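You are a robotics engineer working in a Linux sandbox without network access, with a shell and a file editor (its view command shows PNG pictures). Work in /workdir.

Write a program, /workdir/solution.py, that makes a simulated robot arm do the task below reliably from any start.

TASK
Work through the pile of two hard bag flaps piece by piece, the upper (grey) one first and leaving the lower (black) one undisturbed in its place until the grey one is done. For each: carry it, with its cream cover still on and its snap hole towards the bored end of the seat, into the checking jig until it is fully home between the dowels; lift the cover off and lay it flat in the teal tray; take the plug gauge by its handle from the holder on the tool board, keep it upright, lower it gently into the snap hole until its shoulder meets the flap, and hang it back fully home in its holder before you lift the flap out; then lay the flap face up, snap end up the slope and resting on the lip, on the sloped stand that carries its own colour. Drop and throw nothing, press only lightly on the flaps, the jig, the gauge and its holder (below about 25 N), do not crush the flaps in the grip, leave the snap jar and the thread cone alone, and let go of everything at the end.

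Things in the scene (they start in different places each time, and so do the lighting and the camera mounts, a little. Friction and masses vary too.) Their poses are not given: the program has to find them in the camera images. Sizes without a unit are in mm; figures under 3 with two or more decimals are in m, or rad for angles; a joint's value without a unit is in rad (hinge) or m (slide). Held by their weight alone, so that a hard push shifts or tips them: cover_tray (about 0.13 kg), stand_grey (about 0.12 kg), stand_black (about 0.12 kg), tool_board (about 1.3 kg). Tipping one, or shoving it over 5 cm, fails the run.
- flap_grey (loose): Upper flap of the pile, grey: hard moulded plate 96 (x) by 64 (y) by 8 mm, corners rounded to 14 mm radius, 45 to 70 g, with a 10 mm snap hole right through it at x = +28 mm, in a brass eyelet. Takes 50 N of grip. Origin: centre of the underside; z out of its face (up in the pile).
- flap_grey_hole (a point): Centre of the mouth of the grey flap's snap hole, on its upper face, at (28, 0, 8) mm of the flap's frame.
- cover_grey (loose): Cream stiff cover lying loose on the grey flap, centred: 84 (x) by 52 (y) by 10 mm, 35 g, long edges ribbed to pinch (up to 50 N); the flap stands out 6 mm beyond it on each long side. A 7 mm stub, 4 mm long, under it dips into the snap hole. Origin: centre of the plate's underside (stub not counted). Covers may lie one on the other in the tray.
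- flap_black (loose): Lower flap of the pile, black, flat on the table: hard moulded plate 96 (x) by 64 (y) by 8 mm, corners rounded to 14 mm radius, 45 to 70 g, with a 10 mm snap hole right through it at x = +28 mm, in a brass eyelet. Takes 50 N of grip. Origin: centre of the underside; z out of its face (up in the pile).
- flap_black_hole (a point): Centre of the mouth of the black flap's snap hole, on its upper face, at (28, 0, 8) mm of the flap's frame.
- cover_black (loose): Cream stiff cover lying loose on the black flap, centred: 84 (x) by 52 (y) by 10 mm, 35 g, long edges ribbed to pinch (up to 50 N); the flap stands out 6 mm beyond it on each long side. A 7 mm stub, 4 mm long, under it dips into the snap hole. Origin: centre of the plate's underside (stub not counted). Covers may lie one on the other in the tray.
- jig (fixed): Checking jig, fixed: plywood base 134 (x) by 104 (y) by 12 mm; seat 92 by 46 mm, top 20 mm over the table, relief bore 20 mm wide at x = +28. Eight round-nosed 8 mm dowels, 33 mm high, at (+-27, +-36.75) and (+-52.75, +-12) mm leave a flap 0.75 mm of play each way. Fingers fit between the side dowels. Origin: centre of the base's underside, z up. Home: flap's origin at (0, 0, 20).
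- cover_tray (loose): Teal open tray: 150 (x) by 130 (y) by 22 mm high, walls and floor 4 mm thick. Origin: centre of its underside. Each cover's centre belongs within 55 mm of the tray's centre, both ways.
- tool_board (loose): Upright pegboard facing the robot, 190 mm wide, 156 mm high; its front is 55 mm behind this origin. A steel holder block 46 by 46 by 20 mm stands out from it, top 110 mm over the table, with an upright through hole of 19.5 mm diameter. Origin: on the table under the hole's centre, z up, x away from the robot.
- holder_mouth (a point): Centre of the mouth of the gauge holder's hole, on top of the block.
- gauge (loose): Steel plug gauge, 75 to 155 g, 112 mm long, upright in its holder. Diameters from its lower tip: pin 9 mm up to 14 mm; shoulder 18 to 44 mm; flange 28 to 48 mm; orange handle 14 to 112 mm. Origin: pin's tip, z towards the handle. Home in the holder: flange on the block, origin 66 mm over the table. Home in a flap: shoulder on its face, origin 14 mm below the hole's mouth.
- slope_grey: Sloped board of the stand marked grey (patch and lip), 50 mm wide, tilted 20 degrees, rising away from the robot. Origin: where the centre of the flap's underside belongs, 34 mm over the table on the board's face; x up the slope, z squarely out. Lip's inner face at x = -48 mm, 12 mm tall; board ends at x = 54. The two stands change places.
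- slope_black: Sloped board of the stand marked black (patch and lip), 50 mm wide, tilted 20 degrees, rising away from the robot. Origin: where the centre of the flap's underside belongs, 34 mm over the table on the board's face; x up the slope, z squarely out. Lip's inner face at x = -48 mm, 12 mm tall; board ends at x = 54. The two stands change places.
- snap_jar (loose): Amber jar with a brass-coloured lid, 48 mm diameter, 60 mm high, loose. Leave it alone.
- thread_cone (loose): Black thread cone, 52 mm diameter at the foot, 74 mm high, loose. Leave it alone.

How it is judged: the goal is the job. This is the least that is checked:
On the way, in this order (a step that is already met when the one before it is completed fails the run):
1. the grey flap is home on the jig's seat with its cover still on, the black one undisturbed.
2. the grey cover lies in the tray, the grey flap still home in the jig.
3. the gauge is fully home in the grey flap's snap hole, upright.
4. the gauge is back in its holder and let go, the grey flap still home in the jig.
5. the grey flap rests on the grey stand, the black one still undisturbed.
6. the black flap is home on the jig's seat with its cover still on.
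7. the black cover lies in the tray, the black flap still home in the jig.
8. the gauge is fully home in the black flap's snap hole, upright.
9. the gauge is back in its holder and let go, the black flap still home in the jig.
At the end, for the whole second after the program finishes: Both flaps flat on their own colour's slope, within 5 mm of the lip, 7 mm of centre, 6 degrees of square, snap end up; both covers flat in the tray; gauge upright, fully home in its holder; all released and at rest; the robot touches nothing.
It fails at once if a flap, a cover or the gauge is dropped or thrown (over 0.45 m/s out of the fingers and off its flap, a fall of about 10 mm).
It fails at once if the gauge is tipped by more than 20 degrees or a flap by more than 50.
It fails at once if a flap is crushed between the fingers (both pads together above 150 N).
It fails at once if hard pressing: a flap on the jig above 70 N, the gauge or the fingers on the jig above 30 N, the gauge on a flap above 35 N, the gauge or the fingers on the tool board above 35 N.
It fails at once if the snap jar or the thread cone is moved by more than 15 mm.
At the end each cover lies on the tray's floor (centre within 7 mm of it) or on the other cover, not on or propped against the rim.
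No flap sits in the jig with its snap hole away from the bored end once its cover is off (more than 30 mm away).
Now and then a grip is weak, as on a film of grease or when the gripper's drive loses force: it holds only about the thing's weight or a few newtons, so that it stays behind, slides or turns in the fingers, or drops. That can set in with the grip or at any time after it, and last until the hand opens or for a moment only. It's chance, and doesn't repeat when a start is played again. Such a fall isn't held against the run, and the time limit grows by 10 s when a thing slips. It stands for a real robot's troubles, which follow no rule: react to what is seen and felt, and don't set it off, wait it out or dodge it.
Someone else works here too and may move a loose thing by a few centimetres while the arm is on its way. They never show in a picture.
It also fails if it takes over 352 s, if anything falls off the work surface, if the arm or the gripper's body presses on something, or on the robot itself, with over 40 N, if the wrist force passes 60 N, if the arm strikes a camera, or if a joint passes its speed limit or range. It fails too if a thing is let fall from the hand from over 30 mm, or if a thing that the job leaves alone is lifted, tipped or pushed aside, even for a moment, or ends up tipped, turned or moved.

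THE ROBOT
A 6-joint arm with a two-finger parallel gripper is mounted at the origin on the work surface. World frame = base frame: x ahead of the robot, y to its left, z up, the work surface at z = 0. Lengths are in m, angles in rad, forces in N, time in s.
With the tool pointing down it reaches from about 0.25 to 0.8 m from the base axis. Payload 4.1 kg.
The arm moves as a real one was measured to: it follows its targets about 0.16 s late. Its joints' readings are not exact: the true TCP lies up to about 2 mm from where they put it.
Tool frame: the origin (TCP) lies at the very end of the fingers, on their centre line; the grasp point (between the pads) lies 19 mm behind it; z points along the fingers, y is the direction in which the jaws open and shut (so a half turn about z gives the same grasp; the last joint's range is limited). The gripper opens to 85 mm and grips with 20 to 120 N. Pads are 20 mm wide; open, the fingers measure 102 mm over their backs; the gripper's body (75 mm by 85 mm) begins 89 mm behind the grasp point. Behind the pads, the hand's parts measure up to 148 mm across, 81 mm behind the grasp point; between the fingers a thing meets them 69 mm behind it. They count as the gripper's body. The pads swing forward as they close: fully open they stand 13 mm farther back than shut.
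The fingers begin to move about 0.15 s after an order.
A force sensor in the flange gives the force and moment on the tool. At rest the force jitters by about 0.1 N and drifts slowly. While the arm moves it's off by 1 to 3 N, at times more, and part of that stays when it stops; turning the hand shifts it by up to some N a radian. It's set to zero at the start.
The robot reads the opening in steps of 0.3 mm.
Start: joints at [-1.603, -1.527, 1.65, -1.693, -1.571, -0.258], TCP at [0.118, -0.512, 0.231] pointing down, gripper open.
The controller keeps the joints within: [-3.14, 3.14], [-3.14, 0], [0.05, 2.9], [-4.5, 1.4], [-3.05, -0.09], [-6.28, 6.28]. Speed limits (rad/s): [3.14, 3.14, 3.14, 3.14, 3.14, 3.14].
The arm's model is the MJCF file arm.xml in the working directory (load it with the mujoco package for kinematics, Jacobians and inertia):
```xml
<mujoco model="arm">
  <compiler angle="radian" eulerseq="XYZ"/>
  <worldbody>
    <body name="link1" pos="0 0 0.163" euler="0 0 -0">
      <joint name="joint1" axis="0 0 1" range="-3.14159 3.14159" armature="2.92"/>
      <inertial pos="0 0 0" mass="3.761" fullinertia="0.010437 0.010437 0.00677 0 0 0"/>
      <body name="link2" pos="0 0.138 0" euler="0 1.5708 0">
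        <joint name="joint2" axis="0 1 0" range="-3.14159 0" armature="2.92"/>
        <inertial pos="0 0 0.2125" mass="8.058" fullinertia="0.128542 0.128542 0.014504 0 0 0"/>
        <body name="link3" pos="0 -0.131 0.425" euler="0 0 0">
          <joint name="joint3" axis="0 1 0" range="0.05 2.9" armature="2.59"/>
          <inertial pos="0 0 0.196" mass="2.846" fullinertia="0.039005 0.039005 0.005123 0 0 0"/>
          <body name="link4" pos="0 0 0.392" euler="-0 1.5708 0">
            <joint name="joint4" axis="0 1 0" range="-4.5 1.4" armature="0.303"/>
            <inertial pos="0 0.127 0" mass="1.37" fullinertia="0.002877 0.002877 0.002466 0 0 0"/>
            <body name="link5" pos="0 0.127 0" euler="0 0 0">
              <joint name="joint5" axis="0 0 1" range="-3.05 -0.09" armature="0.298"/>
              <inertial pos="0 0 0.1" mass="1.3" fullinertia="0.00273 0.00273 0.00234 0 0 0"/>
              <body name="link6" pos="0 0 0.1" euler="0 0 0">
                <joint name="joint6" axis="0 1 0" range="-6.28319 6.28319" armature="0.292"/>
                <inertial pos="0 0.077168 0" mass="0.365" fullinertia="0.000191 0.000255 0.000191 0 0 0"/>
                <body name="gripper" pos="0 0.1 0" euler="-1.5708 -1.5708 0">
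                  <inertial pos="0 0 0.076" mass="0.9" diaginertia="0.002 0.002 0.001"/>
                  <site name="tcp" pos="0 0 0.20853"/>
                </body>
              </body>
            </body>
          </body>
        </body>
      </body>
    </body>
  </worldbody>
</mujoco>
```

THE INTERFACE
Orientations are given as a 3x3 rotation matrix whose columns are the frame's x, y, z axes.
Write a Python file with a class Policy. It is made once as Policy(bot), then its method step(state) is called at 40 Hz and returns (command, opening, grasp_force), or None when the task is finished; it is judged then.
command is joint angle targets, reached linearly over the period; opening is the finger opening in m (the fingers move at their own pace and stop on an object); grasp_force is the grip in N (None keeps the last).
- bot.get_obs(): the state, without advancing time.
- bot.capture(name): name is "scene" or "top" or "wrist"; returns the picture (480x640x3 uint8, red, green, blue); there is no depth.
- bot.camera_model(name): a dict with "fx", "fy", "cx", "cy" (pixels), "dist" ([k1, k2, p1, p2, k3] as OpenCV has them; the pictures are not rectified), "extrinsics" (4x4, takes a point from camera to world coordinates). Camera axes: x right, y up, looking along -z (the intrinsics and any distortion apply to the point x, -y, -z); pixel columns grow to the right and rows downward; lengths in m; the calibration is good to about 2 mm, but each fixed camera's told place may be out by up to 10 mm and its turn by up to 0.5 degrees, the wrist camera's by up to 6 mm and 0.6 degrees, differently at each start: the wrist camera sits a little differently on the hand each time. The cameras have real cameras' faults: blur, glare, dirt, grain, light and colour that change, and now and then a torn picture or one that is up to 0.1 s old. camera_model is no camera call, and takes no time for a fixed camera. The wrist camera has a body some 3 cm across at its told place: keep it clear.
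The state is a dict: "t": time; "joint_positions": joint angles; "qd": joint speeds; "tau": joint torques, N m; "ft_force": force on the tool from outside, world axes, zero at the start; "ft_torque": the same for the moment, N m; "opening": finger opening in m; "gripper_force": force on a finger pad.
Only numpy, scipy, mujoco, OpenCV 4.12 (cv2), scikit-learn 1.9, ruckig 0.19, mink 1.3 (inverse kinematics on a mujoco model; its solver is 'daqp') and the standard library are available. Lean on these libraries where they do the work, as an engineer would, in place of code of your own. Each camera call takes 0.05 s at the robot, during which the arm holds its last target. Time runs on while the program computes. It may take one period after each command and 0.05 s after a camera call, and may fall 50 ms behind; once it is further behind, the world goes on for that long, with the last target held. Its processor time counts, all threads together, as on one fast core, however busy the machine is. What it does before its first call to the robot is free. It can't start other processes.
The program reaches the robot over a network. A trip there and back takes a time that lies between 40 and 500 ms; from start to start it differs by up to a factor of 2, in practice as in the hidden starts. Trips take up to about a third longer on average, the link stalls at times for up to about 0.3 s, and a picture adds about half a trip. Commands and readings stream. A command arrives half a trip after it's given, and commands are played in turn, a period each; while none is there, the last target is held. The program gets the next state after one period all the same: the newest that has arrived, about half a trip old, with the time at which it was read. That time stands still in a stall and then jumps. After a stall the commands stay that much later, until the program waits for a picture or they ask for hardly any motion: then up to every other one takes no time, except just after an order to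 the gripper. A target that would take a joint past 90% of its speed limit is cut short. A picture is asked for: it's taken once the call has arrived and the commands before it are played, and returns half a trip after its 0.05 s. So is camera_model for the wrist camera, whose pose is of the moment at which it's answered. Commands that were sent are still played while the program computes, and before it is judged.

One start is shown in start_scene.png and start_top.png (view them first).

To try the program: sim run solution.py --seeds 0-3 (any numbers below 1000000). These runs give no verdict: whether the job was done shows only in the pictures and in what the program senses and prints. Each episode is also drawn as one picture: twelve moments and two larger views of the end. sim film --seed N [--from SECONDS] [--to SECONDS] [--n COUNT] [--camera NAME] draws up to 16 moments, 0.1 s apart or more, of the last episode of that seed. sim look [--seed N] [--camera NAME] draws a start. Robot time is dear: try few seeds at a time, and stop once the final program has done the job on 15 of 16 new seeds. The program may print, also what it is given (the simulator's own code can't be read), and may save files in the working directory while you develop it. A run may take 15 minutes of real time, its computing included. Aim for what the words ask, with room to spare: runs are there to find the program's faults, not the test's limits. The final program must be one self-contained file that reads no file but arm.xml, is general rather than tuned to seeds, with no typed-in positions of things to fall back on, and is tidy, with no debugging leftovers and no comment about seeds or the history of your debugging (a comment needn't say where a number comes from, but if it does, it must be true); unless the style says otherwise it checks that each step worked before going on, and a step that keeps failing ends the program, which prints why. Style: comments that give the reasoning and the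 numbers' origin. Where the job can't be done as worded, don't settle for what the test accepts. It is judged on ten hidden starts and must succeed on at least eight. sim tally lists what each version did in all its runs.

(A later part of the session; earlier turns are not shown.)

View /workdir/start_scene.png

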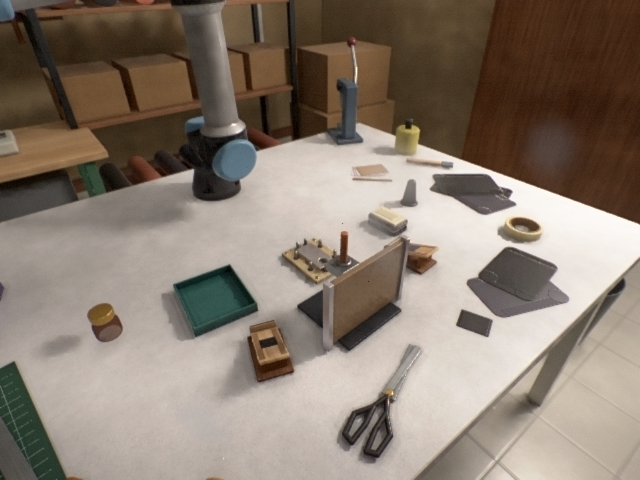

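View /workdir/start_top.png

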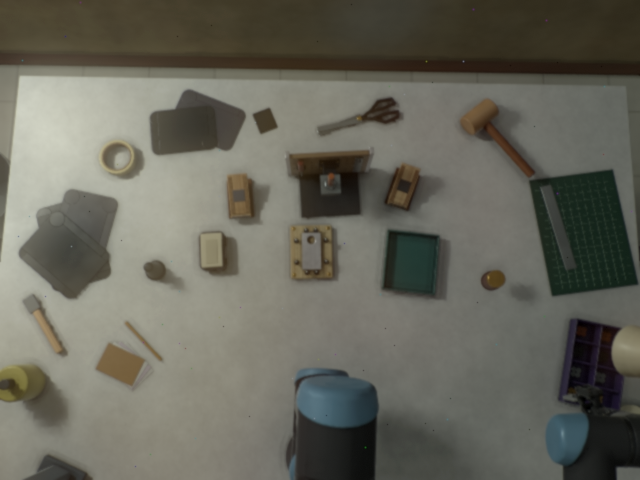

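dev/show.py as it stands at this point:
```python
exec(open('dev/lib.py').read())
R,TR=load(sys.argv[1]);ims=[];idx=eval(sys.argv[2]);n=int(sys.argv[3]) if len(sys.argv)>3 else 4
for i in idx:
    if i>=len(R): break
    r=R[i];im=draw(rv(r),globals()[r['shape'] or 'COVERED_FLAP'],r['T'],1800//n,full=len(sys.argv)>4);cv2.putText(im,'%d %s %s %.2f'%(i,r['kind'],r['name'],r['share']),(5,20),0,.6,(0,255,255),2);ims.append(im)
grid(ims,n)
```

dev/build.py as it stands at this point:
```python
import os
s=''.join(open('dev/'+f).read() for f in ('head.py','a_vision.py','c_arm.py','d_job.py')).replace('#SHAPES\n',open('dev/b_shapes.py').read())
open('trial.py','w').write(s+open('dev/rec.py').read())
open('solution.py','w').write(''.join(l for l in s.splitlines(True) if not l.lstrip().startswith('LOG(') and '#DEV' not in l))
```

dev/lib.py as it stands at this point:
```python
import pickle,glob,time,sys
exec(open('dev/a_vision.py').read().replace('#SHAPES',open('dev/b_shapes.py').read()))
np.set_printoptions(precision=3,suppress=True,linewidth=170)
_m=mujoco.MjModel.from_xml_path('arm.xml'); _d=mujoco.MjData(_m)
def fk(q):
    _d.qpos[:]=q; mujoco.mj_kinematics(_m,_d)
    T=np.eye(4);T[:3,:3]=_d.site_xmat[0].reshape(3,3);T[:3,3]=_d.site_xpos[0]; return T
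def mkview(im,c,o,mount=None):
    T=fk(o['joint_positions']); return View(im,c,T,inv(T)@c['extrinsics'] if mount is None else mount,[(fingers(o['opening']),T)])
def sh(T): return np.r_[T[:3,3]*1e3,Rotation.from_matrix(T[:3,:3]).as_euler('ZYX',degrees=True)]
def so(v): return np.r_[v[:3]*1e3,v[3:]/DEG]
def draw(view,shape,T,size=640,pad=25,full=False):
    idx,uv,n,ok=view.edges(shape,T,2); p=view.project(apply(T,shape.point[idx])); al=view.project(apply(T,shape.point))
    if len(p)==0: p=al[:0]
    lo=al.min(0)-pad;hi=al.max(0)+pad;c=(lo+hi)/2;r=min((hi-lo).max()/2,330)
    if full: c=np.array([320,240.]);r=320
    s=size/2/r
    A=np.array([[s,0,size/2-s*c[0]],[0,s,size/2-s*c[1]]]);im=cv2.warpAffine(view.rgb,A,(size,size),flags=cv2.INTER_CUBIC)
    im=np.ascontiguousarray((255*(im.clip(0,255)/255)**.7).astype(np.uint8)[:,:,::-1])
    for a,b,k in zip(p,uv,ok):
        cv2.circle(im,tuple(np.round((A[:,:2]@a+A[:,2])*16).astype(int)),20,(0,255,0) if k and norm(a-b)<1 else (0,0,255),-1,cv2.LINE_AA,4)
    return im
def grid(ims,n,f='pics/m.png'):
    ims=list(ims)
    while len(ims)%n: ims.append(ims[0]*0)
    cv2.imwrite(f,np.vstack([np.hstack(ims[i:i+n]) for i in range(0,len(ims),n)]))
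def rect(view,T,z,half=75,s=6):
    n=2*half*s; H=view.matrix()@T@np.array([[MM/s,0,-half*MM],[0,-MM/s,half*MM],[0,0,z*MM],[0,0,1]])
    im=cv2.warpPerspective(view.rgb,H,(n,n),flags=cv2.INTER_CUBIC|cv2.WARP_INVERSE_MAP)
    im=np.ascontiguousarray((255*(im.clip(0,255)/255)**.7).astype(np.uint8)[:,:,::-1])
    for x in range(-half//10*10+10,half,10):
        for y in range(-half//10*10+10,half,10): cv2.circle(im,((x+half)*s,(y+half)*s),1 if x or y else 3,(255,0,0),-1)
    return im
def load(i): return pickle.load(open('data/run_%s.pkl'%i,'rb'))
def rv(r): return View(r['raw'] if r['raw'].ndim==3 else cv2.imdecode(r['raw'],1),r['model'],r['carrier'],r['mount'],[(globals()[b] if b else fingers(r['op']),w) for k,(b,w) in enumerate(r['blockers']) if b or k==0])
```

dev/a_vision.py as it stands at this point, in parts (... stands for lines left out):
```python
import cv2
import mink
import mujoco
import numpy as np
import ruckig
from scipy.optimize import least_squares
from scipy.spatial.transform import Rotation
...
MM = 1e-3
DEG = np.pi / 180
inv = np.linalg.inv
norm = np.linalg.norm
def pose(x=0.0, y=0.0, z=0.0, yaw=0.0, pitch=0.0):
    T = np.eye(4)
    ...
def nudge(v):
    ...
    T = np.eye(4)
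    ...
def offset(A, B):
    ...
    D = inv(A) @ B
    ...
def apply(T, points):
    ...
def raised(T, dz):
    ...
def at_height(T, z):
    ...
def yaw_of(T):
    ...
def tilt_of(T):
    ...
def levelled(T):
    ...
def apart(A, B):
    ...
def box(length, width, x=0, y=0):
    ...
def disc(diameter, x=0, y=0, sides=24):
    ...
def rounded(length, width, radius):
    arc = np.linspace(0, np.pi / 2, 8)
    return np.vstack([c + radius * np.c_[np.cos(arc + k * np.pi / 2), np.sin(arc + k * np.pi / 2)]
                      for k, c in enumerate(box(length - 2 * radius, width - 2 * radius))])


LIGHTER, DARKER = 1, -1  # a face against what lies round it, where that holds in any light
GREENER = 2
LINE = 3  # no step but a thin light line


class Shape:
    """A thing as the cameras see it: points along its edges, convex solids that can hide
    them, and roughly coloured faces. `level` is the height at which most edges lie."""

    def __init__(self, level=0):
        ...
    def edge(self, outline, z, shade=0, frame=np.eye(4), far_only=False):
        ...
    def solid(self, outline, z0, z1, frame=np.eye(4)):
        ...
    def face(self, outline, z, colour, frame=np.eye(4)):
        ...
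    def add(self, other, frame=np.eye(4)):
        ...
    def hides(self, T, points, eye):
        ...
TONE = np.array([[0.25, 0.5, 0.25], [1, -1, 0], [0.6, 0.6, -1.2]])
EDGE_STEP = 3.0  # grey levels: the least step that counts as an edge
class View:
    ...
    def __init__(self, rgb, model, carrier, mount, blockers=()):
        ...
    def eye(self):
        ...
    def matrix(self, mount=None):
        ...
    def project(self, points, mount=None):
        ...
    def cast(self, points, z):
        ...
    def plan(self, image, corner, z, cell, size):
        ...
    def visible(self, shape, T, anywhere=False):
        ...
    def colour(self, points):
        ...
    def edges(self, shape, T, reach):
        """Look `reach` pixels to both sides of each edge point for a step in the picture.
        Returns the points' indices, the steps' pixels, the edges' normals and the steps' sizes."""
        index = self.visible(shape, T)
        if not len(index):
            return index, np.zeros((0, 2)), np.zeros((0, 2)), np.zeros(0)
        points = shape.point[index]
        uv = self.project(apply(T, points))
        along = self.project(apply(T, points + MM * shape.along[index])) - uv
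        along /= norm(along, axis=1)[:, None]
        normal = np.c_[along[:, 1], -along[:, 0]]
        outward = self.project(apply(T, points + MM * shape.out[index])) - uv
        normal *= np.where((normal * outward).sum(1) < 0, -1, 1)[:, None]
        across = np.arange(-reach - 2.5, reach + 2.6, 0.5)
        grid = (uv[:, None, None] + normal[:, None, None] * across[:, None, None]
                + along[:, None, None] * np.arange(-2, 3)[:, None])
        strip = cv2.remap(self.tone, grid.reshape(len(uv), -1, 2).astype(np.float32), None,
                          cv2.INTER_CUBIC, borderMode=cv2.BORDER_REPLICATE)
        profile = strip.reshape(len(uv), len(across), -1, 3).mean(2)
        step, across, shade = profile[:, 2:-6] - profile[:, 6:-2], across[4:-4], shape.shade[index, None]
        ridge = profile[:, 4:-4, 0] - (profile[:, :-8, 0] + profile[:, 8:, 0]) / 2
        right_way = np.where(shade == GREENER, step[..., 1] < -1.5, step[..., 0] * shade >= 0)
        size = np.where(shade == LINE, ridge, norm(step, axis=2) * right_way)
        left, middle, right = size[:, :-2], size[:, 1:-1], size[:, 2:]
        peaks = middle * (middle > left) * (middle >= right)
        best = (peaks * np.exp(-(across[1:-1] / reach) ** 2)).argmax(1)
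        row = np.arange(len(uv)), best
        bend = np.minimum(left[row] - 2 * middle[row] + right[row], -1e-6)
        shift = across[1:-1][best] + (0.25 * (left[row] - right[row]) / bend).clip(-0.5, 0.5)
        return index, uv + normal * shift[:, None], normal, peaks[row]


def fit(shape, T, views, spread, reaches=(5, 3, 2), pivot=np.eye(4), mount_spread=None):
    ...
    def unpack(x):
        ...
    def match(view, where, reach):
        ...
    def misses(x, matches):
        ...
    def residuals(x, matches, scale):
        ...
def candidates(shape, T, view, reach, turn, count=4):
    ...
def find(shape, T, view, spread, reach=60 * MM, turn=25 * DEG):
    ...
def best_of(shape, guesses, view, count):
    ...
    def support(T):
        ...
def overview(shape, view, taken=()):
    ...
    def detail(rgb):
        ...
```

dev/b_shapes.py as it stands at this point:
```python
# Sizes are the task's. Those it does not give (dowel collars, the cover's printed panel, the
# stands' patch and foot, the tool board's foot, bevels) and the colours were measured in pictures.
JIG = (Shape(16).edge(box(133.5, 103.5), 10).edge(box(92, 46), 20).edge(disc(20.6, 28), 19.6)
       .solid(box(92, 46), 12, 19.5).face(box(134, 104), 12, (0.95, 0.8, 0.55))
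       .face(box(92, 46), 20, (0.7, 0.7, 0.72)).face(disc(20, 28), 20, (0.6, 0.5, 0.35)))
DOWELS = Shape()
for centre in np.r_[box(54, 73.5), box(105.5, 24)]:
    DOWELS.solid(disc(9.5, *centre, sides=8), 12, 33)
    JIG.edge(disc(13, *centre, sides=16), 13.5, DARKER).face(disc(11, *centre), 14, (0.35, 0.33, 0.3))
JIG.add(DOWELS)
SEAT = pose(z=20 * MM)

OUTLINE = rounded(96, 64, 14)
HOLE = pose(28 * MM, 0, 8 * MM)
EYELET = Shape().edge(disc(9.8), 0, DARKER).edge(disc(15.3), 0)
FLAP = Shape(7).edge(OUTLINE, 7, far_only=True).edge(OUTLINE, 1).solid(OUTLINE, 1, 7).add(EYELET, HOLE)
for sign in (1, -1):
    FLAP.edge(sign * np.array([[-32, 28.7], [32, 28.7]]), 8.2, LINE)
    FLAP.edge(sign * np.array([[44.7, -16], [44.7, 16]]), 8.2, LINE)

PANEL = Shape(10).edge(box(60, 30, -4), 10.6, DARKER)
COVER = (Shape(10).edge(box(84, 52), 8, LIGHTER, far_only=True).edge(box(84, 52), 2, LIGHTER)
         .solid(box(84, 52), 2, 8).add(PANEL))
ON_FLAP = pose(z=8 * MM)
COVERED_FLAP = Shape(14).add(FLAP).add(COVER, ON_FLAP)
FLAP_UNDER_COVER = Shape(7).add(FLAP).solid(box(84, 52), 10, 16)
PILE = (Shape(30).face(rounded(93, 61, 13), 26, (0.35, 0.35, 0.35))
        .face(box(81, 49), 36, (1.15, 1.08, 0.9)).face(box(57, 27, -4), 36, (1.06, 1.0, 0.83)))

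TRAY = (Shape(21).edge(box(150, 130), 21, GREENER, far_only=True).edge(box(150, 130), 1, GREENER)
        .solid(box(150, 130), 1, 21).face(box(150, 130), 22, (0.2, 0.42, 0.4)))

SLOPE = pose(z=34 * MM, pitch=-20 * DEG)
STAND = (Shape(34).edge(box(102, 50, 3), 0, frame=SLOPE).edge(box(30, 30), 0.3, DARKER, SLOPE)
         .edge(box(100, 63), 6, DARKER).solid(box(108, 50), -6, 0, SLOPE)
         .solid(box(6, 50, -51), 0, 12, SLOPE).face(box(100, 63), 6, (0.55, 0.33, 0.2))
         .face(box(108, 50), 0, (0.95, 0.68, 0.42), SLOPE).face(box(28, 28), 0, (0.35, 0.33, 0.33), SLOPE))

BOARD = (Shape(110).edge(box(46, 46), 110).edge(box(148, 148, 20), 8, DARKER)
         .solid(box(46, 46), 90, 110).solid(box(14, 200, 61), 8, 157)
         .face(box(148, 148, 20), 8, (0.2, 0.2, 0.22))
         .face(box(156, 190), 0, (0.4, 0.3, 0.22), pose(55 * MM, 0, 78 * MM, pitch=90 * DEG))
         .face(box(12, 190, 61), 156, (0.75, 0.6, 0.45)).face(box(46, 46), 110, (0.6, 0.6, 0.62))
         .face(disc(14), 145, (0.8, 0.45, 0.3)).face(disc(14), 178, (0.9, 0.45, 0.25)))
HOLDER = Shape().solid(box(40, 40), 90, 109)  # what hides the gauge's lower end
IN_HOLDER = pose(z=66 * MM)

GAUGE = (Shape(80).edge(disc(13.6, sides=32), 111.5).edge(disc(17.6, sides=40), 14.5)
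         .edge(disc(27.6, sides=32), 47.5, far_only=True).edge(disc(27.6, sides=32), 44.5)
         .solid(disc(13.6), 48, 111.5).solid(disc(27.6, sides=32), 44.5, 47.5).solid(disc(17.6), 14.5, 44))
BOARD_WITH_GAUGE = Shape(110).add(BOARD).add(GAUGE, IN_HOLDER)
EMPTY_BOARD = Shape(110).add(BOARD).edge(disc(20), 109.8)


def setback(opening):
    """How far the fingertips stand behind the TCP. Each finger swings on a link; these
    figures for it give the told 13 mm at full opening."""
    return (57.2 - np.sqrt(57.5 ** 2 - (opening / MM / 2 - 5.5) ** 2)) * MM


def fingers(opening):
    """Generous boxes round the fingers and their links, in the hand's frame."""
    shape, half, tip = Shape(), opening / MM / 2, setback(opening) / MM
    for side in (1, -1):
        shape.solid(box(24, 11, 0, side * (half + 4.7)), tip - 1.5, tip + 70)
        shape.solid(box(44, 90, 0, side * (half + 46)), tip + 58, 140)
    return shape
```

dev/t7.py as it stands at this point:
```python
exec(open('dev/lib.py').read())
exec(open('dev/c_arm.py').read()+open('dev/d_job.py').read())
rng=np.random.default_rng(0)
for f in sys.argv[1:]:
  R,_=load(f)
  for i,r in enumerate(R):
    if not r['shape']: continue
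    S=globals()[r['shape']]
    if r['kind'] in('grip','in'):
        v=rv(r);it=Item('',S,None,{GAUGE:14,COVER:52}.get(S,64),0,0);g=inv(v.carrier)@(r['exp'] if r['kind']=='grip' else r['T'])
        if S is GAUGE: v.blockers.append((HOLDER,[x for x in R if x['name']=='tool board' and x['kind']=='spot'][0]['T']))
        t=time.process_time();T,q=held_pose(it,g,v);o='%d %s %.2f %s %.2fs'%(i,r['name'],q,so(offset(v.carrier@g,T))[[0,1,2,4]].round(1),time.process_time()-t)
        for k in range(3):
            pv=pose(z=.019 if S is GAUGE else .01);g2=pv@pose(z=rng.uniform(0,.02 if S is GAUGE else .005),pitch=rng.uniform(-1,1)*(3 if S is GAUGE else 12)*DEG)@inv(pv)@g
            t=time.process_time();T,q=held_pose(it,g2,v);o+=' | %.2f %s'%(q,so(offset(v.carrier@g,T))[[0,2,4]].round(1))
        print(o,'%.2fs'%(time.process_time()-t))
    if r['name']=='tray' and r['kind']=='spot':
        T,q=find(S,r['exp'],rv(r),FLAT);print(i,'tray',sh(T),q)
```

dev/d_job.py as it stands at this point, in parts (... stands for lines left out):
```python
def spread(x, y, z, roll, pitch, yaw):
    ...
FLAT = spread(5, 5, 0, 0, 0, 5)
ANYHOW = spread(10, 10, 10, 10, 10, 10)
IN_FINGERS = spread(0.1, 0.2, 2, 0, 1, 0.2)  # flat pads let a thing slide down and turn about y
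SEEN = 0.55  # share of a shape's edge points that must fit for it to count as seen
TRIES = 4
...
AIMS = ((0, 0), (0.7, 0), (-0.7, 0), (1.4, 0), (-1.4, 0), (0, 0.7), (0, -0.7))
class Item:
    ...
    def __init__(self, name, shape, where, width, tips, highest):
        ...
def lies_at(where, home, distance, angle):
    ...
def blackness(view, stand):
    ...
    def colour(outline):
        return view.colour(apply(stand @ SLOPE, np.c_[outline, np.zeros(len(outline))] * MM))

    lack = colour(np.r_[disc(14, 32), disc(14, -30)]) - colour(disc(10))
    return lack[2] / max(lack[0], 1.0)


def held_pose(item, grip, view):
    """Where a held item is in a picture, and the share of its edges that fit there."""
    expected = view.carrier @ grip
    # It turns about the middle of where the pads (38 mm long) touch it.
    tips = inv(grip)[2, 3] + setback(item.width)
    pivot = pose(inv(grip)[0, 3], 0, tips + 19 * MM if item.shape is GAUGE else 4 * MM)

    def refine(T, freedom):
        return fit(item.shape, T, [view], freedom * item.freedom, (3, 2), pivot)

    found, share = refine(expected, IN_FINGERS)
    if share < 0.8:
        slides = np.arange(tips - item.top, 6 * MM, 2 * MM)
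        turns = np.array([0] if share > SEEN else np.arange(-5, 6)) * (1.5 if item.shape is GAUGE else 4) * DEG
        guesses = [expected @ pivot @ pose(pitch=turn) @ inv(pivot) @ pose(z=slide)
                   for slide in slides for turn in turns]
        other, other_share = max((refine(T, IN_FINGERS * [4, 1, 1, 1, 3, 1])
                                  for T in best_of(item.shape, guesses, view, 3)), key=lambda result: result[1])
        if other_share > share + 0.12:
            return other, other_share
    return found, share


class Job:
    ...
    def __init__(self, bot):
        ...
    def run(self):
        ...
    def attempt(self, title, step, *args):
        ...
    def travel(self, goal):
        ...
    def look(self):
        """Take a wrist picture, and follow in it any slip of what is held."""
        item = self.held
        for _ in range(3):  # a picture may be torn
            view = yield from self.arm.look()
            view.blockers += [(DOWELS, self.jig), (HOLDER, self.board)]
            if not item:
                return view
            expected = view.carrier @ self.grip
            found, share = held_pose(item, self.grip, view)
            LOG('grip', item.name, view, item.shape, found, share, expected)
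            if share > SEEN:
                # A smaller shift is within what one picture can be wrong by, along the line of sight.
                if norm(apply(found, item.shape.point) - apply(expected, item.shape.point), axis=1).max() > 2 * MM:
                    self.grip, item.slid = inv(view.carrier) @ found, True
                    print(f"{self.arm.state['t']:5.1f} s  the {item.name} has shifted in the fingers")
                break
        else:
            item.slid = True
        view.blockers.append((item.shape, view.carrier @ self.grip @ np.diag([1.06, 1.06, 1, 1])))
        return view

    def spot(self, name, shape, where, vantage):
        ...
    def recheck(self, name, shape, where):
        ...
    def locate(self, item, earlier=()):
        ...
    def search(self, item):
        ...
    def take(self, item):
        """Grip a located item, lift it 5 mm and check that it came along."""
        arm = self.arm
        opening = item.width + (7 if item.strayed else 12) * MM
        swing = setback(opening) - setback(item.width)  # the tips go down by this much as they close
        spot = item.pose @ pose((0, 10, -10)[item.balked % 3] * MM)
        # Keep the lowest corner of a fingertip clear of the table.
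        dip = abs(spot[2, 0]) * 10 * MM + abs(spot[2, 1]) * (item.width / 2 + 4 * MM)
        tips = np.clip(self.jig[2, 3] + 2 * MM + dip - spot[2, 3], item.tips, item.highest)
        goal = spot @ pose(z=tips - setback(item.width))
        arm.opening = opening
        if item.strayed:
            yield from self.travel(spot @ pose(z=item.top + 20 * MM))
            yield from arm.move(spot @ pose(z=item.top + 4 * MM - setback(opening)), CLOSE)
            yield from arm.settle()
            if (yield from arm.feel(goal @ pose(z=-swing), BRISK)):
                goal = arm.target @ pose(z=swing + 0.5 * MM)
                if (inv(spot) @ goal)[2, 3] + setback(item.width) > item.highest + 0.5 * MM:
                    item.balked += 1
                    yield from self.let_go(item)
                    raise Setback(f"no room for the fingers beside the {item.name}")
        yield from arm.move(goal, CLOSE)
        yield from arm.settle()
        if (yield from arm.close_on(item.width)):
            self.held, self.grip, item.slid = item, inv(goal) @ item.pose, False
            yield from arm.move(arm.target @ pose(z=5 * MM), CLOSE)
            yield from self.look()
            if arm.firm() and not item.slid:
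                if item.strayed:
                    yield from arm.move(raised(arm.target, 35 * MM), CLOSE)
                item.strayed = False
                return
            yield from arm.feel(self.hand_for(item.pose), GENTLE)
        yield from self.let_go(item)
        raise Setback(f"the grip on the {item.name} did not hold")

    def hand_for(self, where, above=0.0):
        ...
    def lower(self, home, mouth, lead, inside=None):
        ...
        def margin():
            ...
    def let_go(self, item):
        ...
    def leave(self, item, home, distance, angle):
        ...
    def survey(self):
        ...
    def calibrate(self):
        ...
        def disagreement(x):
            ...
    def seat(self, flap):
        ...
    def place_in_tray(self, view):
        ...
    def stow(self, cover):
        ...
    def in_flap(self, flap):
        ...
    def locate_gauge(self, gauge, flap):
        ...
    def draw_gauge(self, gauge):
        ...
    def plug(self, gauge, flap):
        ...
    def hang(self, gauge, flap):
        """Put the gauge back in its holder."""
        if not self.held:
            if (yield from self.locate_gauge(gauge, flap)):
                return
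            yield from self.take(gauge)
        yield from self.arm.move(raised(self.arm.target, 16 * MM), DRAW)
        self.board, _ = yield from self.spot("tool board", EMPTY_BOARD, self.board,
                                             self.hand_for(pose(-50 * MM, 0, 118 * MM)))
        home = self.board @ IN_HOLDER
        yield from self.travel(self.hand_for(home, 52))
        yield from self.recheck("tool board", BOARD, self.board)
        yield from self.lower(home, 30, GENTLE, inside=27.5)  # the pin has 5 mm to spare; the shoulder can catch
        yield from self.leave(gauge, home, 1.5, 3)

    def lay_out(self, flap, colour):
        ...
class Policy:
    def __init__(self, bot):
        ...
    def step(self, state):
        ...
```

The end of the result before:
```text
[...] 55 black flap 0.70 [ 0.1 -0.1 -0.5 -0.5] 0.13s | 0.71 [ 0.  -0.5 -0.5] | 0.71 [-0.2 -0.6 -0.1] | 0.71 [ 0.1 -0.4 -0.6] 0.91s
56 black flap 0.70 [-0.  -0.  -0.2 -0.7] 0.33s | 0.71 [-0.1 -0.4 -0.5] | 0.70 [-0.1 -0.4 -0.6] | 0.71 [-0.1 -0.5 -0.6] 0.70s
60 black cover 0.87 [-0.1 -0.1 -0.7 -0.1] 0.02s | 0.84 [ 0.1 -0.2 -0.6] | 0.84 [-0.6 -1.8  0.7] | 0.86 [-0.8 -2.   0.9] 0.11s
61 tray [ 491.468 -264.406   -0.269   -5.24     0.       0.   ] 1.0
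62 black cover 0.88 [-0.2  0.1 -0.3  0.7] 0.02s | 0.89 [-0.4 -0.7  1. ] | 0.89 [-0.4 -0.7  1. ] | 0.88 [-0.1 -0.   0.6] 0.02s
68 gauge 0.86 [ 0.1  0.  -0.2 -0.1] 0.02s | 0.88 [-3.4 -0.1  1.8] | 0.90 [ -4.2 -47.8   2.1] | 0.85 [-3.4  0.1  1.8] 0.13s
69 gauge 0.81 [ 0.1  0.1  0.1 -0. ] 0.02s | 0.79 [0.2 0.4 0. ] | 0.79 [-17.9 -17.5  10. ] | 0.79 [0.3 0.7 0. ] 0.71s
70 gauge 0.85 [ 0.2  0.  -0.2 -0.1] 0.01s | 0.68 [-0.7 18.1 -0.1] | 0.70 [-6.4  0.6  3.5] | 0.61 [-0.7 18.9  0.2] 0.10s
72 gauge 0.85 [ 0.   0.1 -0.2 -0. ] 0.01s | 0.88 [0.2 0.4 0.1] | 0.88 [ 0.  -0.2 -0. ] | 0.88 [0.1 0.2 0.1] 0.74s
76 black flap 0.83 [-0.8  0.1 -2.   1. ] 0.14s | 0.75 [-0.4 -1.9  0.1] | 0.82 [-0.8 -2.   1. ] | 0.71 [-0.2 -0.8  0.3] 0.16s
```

```bash
cd /workdir; python - <<'E'
exec(open('dev/ed.py').read())
sub('a_vision.py',
"GREENER = 2\n","REDDER, GREENER = 2, -2\n",
"""        right_way = np.where(shade == GREENER, step[..., 1] < -1.5, step[..., 0] * shade >= 0)
""","""        redness = profile[..., 1] / (profile[..., 0] + 10)
        right_way = np.where(abs(shade) == REDDER, (redness[:, :-8] - redness[:, 8:]) * np.sign(shade) > 0.06,
                             step[..., 0] * shade >= 0)
""")
s=open('dev/b_shapes.py').read()
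a=s.index('GAUGE = (');b=s.index('BOARD_WITH_GAUGE')
s=s[:a]+'''GAUGE = (Shape(80).edge(disc(13.6, sides=48), 111.5, REDDER, far_only=True).edge(disc(13.6, sides=40), 48, REDDER)
         .edge(disc(27.6, sides=32), 47.5, far_only=True).edge(disc(27.6, sides=32), 44.5)
         .edge(disc(17.6), 14.5).solid(disc(13.6, sides=48), 48, 111.5)
         .solid(disc(27.6, sides=32), 44.5, 47.5).solid(disc(17.6), 14.5, 44))
'''+s[b:]
open('dev/b_shapes.py','w').write(s)
s=open('dev/d_job.py').read()
a=s.index('def held_pose');b=s.index('class Job')
s=s[:a]+'''def held_pose(item, expected, view):
    """Where a held item is in a picture, and the share of its edges that fit there. Unless it has
    clearly shifted, that is `expected` itself, which is known better than one picture can tell."""
    hand = (inv(expected) @ view.carrier)[:3, 3]
    tips = hand[2] + setback(item.width)
    # It turns about the middle of where the pads (38 mm long) touch it.
    pivot = pose(hand[0], 0, tips + 19 * MM if item.shape is GAUGE else 4 * MM)

    def refine(T, freedom):
        return fit(item.shape, T, [view], freedom * item.freedom, (4, 2), pivot)

    def shifted(T):
        # Three pixels are a slide of about 2 mm.
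        now, before = (view.project(apply(where, item.shape.point)) for where in (T, expected))
        return norm(now - before, axis=1).max() > 3

    found, share = refine(expected, IN_FINGERS)
    if share < 0.68 or shifted(found):
        guesses = [expected @ pivot @ pose(pitch=turn) @ inv(pivot) @ pose(z=slide)
                   for slide in np.arange(tips - item.top, 6 * MM, 2 * MM)
                   for turn in np.arange(-5, 6) * (1.5 if item.shape is GAUGE else 4) * DEG]
        other, other_share = max((refine(T, IN_FINGERS * [4, 1, 1, 1, 3, 1])
                                  for T in best_of(item.shape, guesses, view, 4)), key=lambda result: result[1])
        if other_share > share + (0 if shifted(found) else 0.1):
            found, share = other, other_share
    return found if shifted(found) else expected, share


'''+s[b:]
open('dev/d_job.py','w').write(s)
sub('d_job.py',"held_pose(item, self.grip, view)","held_pose(item, expected, view)",
"""                # A smaller shift is within what one picture can be wrong by, along the line of sight.
                if norm(apply(found, item.shape.point) - apply(expected, item.shape.point), axis=1).max() > 2 * MM:
""","                if found is not expected:\n")
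sub('t7.py',"held_pose(it,g,v)","held_pose(it,v.carrier@g,v)","held_pose(it,g2,v)","held_pose(it,v.carrier@g2,v)")
sub('lib.py',"if k and norm","if k>3 and norm")
E
python dev/t7.py s1 s2
```

```text
14 grey flap 0.76 [ 0. -0. -0. -0.] 0.03s | 0.77 [-0.1 -0.4 -0.3] | 0.76 [-0.1 -0.5 -0.2] | 0.76 [ 0.  -0.2 -0.4] 1.38s
15 grey flap 0.74 [0. 0. 0. 0.] 0.04s | 0.75 [ 0.2  0.2 -0.6] | 0.75 [ 0.3  0.2 -0.7] | 0.74 [ 0.1  0.1 -0.5] 1.33s
19 grey cover 0.94 [ 0. -0.  0. -0.] 0.02s | 0.94 [ 0.5  0.8 -0.7] | 0.94 [ 0.4  0.7 -0.5] | 0.95 [ 0.3  0.5 -0.4] 0.38s
20 tray [ 460.743 -266.933   -0.262    8.735    0.       0.   ] 0.782608695652174
21 grey cover 0.84 [0. 0. 0. 0.] 0.03s | 0.85 [-0.3 -0.5  1.4] | 0.84 [-0.2 -0.3  1.2] | 0.84 [-0.4 -0.9  1.6] 0.46s
22 tray [ 460.768 -266.842   -0.262    8.789    0.       0.   ] 0.8014705882352942
23 grey cover 0.86 [-0.6 -0.1  2.   1.4] 0.38s | 0.85 [-0.4  2.2  1.2] | 0.85 [-0.7  1.7  1.6] | 0.86 [-0.7  1.8  1.5] 0.55s
24 tray [ 460.771 -266.885   -0.262    8.797    0.       0.   ] 0.8308823529411765
25 grey cover 0.87 [0.1 0.2 1.6 1.6] 0.49s | 0.87 [0.1 1.7 1.6] | 0.86 [-0.   1.5  1.7] | 0.88 [0.1 1.8 1.5] 0.44s
26 tray [ 460.8   -266.952   -0.262    8.752    0.       0.   ] 0.863013698630137
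27 grey cover 0.85 [0.  0.2 1.6 1.6] 0.47s | 0.83 [-0.1  1.4  1.8] | 0.85 [0.1 1.7 1.6] | 0.85 [0.1 1.7 1.6] 0.64s
14 grey flap 0.65 [ 0. -0.  0. -0.] 1.20s | 0.65 [ 0.1 -0.4 -0.7] | 0.65 [ 0.2 -0.3 -0.8] | 0.67 [ 0.1 -0.4 -0.7] 1.45s
15 grey flap 0.69 [0. 0. 0. 0.] 0.04s | 0.70 [-0.1 -0.  -0.7] | 0.70 [-0.2 -0.2 -0.6] | 0.70 [-0.2 -0.3 -0.5] 1.57s
19 grey cover 0.89 [ 0.  0.  0. -0.] 0.03s | 0.94 [-0.4 -1.   0.3] | 0.88 [-0.7 -1.7  1. ] | 0.94 [-0.3 -1.   0.3] 0.44s
20 tray [ 491.447 -264.483   -0.269   -5.263    0.       0.   ] 1.0
21 tray [ 491.48  -264.371   -0.269   -5.21     0.       0.   ] 1.0
22 grey cover 0.90 [ 0.  0. -0. -0.] 0.03s | 0.90 [-0.4 -0.6  1.2] | 0.89 [-0.3  0.5  1.9] | 0.91 [-0.5 -0.8  1.3] 0.43s
28 gauge 0.81 [ 0.  0.  0. -0.] 0.02s | 0.78 [-0.8  0.3  0.5] | 0.69 [ 3.4  7.4 -2.4] | 0.73 [-0.9 -0.5  0.4] 1.12s
29 gauge 0.78 [ 0.  0.  0. -0.] 0.03s | 0.75 [ 4.5  4.8 -3.6] | 0.82 [10.   9.6 -7.9] | 0.72 [ 4.4  4.3 -3.7] 1.11s
30 gauge 0.81 [ 0. -0.  0.  0.] 0.03s | 0.78 [-0.7  1.2  0.8] | 0.78 [-0.8  0.8  0.7] | 0.73 [-1.  -0.2  0.5] 1.21s
35 gauge 0.81 [0. 0. 0. 0.] 0.03s | 0.84 [-0.8  0.   0.5] | 0.78 [-0.9 -0.5  0.3] | 0.69 [-2.   2.3  1.4] 0.04s
36 gauge 0.69 [ 0.  0.  0. -0.] 0.04s | 0.72 [-0.7 -2.5 -0.6] | 0.69 [-0.  -0.1 -0.1] | 0.70 [-0.6 -2.5 -0.7] 1.41s
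37 gauge 0.80 [0. 0. 0. 0.] 0.03s | 0.80 [-0.2 -0.4 -0. ] | 0.82 [-0.4 -1.2 -0.2] | 0.80 [0.  0.5 0.2] 0.75s
39 gauge 0.82 [-0.  0.  0. -0.] 0.02s | 0.88 [-0.5 -1.6 -0.3] | 0.90 [-0.3 -0.3  0.1] | 0.92 [-0.5 -0.9 -0. ] 1.14s
43 grey flap 0.86 [-0.4  0.1 -5.1  0.8] 0.60s | 0.86 [-0.4 -5.1  0.8] | 0.85 [-0.4 -5.2  0.9] | 0.86 [-0.4 -5.2  0.9] 0.64s
44 grey flap 0.86 [-0.4  0.1 -5.2  0.9] 0.54s | 0.85 [-0.5 -5.1  1. ] | 0.84 [-0.5 -5.2  1.1] | 0.84 [-0.5 -5.2  1.1] 0.72s
45 grey flap 0.86 [-0.4  0.1 -5.1  0.8] 0.63s | 0.85 [-0.4 -5.2  0.9] | 0.86 [-0.4 -5.1  0.9] | 0.85 [-0.4 -5.1  1. ] 0.50s
48 grey flap 0.76 [ 0. -0.  0.  0.] 0.03s | 0.82 [-0.7 -0.4  1.3] | 0.83 [-0.7 -0.2  1.2] | 0.83 [-0.6 -0.2  1.1] 0.54s
51 grey flap 0.74 [-0.  0.  0.  0.] 0.02s | 0.77 [0.1 0.5 0.7] | 0.77 [0.1 0.5 0.7] | 0.78 [0.1 0.6 0.7] 0.53s
55 black flap 0.70 [-0. -0.  0. -0.] 0.02s | 0.71 [ 0.  -0.5 -0.5] | 0.71 [ 0.  -0.5 -0.5] | 0.72 [ 0.1 -0.3 -0.8] 1.16s
56 black flap 0.70 [ 0. -0.  0.  0.] 0.03s | 0.71 [-0.2 -0.5 -0.5] | 0.71 [-0.2 -0.5 -0.5] | 0.71 [-0.2 -0.5 -0.5] 1.18s
60 black cover 0.88 [0. 0. 0. 0.] 0.02s | 0.84 [ 0.5  0.1 -3.2] | 0.86 [-0.6 -1.6  0.5] | 0.86 [-0.4 -1.3  0.2] 0.46s
61 tray [ 491.468 -264.406   -0.269   -5.24     0.       0.   ] 1.0
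62 black cover 0.88 [ 0.  0.  0. -0.] 0.03s | 0.89 [-0.4 -0.7  1. ] | 0.89 [-0.4 -0.7  1. ] | 0.89 [-0.4 -0.7  0.9] 0.48s
68 gauge 0.84 [0. 0. 0. 0.] 0.02s | 0.76 [-1.  -0.4  0.4] | 0.76 [-0.7  1.2  0.9] | 0.74 [ 9.8  9.4 -7.8] 0.87s
69 gauge 0.67 [ 0.  0.  0. -0.] 0.84s | 0.71 [ 0.   0.1 -0. ] | 0.71 [-0.1 -0.4 -0.2] | 0.69 [0.2 0.7 0.1] 0.87s
70 gauge 0.71 [0. 0. 0. 0.] 0.03s | 0.80 [-0.5 -1.  -0.1] | 0.71 [-0.1 -0.9 -0.3] | 0.78 [-0.7 -0.4  0.2] 0.79s
72 gauge 0.80 [ 0.  0.  0. -0.] 0.02s | 0.80 [-0.6 -0.1  0.3] | 0.90 [-0.5 -0.4  0.1] | 0.78 [0.  0.4 0.1] 1.21s
76 black flap 0.70 [ 0. -0.  0. -0.] 0.02s | 0.71 [-0.5 -1.4  0.7] | 0.69 [-0.   2.8  1.9] | 0.82 [-0.8 -2.   1. ] 0.58s
```

```bash
cd /workdir; cat > dev/t8.py <<'E'
__name__='x'
exec(open('dev/t5.py').read())
R,_=load('s2')
from collections import defaultdict
for i in (26,27,35,36,37,39,40,69):
    r=R[i];v=rv(r);T=r['T'] if i!=26 else R[27]['T'];T=raised(T,.00033 if i!=40 else 0);v.blockers.append((HOLDER,R[26]['T']))
    idx,uv,n,s=v.edges(GAUGE,T,3);d=((uv-v.project(apply(T,GAUGE.point[idx])))*n).sum(1);z=np.round(GAUGE.point[idx,2]*1e3,1)
    print(i,' | '.join('%s n%d ok%d d%.1f s%.0f'%(k,(z==k).sum(),((z==k)&(s>3)).sum(),np.median(d[(z==k)&(s>3)]),np.median(s[z==k])) for k in np.unique(z)))
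for i in (26,38,66,71):
    r=R[i];v=rv(r);T=r['T'];S=EMPTY_BOARD
    idx,uv,n,s=v.edges(S,T,3);d=((uv-v.project(apply(T,S.point[idx])))*n).sum(1);key=[(round(p[2]*1e3,1),)+(tuple(o[:2].round().astype(int).tolist()) if round(p[2]*1e3,1)!=109.8 else ()) for p,o in zip(S.point[idx].tolist(),S.out[idx])]
    print(i,{k:round(float(np.median([a for a,b in zip(d,key) if b==k])),1) for k in sorted(set(key))})
E
python dev/t8.py 2>&1 | grep -v -i "warn\|ret\b"; python dev/show.py s2 "[27,35,36,39,40,69]" 3
```

View /workdir/pics/m.png

```text
26 44.5 n13 ok13 d-0.7 s35 | 47.5 n14 ok14 d-1.0 s22 | 48.0 n19 ok19 d0.4 s22 | 111.5 n28 ok28 d-0.5 s50
27 44.5 n14 ok13 d-0.8 s42 | 47.5 n12 ok12 d0.3 s22 | 48.0 n20 ok20 d-0.1 s33 | 111.5 n25 ok25 d-0.4 s91
35 44.5 n12 ok11 d0.2 s24 | 48.0 n14 ok14 d-0.9 s27 | 111.5 n11 ok11 d-0.6 s54
36 14.5 n12 ok12 d0.4 s18 | 44.5 n12 ok12 d0.2 s16 | 48.0 n14 ok14 d-0.7 s21 | 111.5 n11 ok11 d-0.7 s92
37 14.5 n12 ok11 d0.1 s17 | 44.5 n12 ok12 d0.7 s22 | 48.0 n14 ok14 d-0.7 s24 | 111.5 n11 ok11 d-0.8 s52
39 14.5 n12 ok12 d0.3 s40 | 44.5 n12 ok12 d-1.1 s36 | 48.0 n14 ok14 d-0.9 s25 | 111.5 n11 ok11 d-0.4 s51
40 44.5 n14 ok13 d-0.5 s37 | 47.5 n12 ok12 d-0.1 s21 | 48.0 n20 ok20 d-0.0 s28 | 111.5 n25 ok25 d-0.2 s81
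69 14.5 n12 ok12 d0.5 s22 | 44.5 n12 ok11 d0.7 s13 | 48.0 n14 ok14 d-0.7 s21 | 111.5 n11 ok11 d-0.7 s94
26 {(8.0, -1, 0): 0.1, (8.0, 0, -1): 0.5, (8.0, 0, 1): -0.4, (110.0, -1, 0): -2.5, (110.0, 0, -1): -0.1, (110.0, 0, 1): 0.7, (110.0, 1, 0): 0.1}
38 {(8.0, -1, 0): 0.0, (8.0, 0, -1): 0.4, (8.0, 0, 1): -0.6, (110.0, -1, 0): -2.5, (110.0, 0, -1): -0.4, (110.0, 0, 1): 1.0, (110.0, 1, 0): 0.1}
66 {(8.0, -1, 0): 0.1, (8.0, 0, -1): 0.4, (8.0, 0, 1): -0.6, (110.0, -1, 0): -2.6, (110.0, 0, -1): -0.3, (110.0, 0, 1): 0.9, (110.0, 1, 0): 0.1}
71 {(8.0, -1, 0): 0.1, (8.0, 0, -1): 0.3, (8.0, 0, 1): -0.5, (110.0, -1, 0): -2.5, (110.0, 0, -1): -0.4, (110.0, 0, 1): 1.0, (110.0, 1, 0): 0.1}
```

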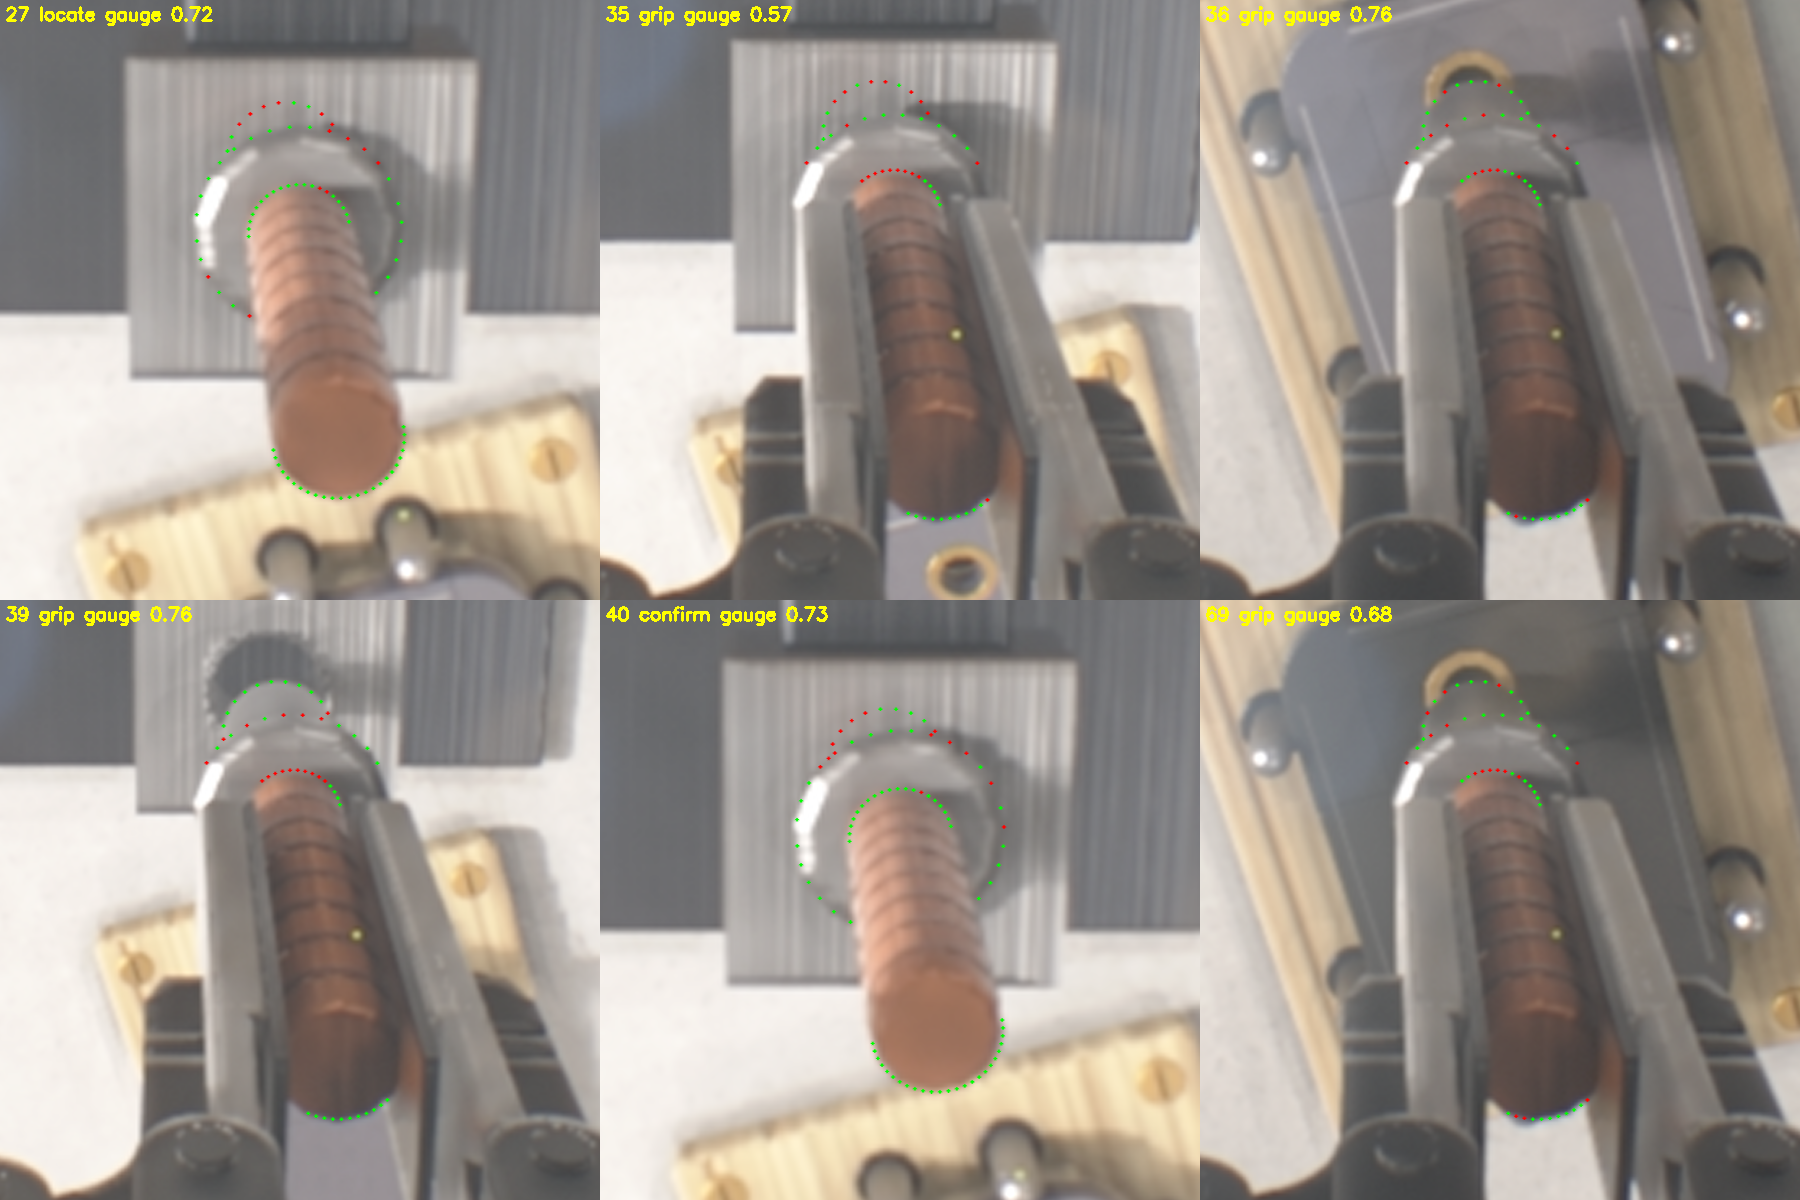

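```bash
cd /workdir; python - <<'E'
exec(open('dev/ed.py').read())
s=open('dev/b_shapes.py').read().replace('13.6','13.2');open('dev/b_shapes.py','w').write(s)
sub('b_shapes.py',"HOLDER = Shape().solid(box(40, 40), 90, 109)  # what hides the gauge's lower end","HOLDER = Shape(110).edge(box(46, 46), 110).edge(disc(20), 109.8).solid(box(40, 40), 90, 109)",
"EMPTY_BOARD = Shape(110).add(BOARD).edge(disc(20), 109.8)\n","")
sub('d_job.py',"""        self.board, _ = yield from self.spot("tool board", EMPTY_BOARD, self.board,
                                             self.hand_for(pose(-50 * MM, 0, 118 * MM)))
""","""        board, view = yield from self.spot("tool board", BOARD, self.board, self.hand_for(pose(-50 * MM, 0, 118 * MM)))
        # The foot gives the yaw; the block alone, being level with the hole, gives the position best.
        self.board = fit(HOLDER, board, [view], spread(0.5, 0.5, 0, 0, 0, 0), (2,))[0]
        LOG('block', '', view, HOLDER, self.board, 1, board)
""","arm.feel(self.hand_for(item.pose), GENTLE)","arm.feel(goal, GENTLE)")
E
cat > dev/go.sh <<'E'
#!/bin/bash
# usage: go.sh program seeds tag
mkdir -p logs; sim run $1 --seeds $2 > logs/$3.txt 2>&1
grep -E "^seed|peaks|^    id |^    real|Stopped|Traceback|Error|caught|touch False| s  " logs/$3.txt | grep -v ": done"
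E
chmod +x dev/go.sh; python dev/build.py; dev/go.sh trial.py 3-6 a
```

```text
seed 3: ran (265.97 s, 5.53 s of it while the program computed)
  peaks (forces smoothed over 0.04 s; joint_speed as a share of its limit): {'wrist_N': 12.11, 'joint_speed': 0.63}; upsets: ['cover_tray was moved 25 mm at 3.1 s']
    id 247320
     52.8 s  stow the grey cover: the grip on the grey cover did not hold
    131.8 s  lay out the grey flap: the grey stand is no longer where it was
    237.6 s  the black flap has shifted in the fingers
    243.9 s  lay out the black flap: the grip on the black flap did not hold
    real 532
seed 4: ran (269.32 s, 7.03 s of it while the program computed)
  peaks (forces smoothed over 0.04 s; joint_speed as a share of its limit): {'wrist_N': 10.49, 'joint_speed': 0.62}
    id 221696
     29.1 s  the grey flap has shifted in the fingers
     35.7 s  seat the grey flap: the grip on the grey flap did not hold
    132.1 s  lay out the grey flap: the grey stand is no longer where it was
    176.3 s  stow the black cover: the grip on the black cover did not hold
    244.2 s  the black flap has shifted in the fingers
    247.0 s  lay out the black flap: the grip on the black flap did not hold
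    real 530
seed 5: ran (251.16 s, 6.88 s of it while the program computed)
  peaks (forces smoothed over 0.04 s; joint_speed as a share of its limit): {'wrist_N': 10.86, 'joint_speed': 0.64}
    id 231850
     45.2 s  the grey cover has shifted in the fingers
     50.8 s  stow the grey cover: the grip on the grey cover did not hold
    116.7 s  the grey flap has shifted in the fingers
    122.4 s  lay out the grey flap: the grip on the grey flap did not hold
    235.2 s  lay out the black flap: the black stand is no longer where it was
    real 507
seed 6: ran (284.95 s, 9.07 s of it while the program computed)
  peaks (forces smoothed over 0.04 s; joint_speed as a share of its limit): {'wrist_N': 12.89, 'joint_speed': 0.63}
    id 257248
     88.8 s  the gauge has shifted in the fingers
          caught [-0.    0.   16.33  0.    0.   -0.  ]
          caught [ 0.7   0.   16.28  0.    0.   -0.  ]
          caught [-0.7   0.   16.11  0.   -0.    0.  ]
          caught [ 1.42  0.   16.1  -0.   -0.    0.  ]
          caught [-1.36  0.01 15.89  0.   -0.01  0.  ]
          caught [ 0.03  0.7  15.91 -0.   -0.    0.  ]
    113.1 s  the gauge has shifted in the fingers
    136.8 s  the gauge has shifted in the fingers
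    real 569
seed 3 drawn, picture: /workdir/pics/film_22_3.png
seed 4 drawn, picture: /workdir/pics/film_22_4.png
seed 5 drawn, picture: /workdir/pics/film_22_5.png
seed 6 drawn, picture: /workdir/pics/film_22_6.png
```

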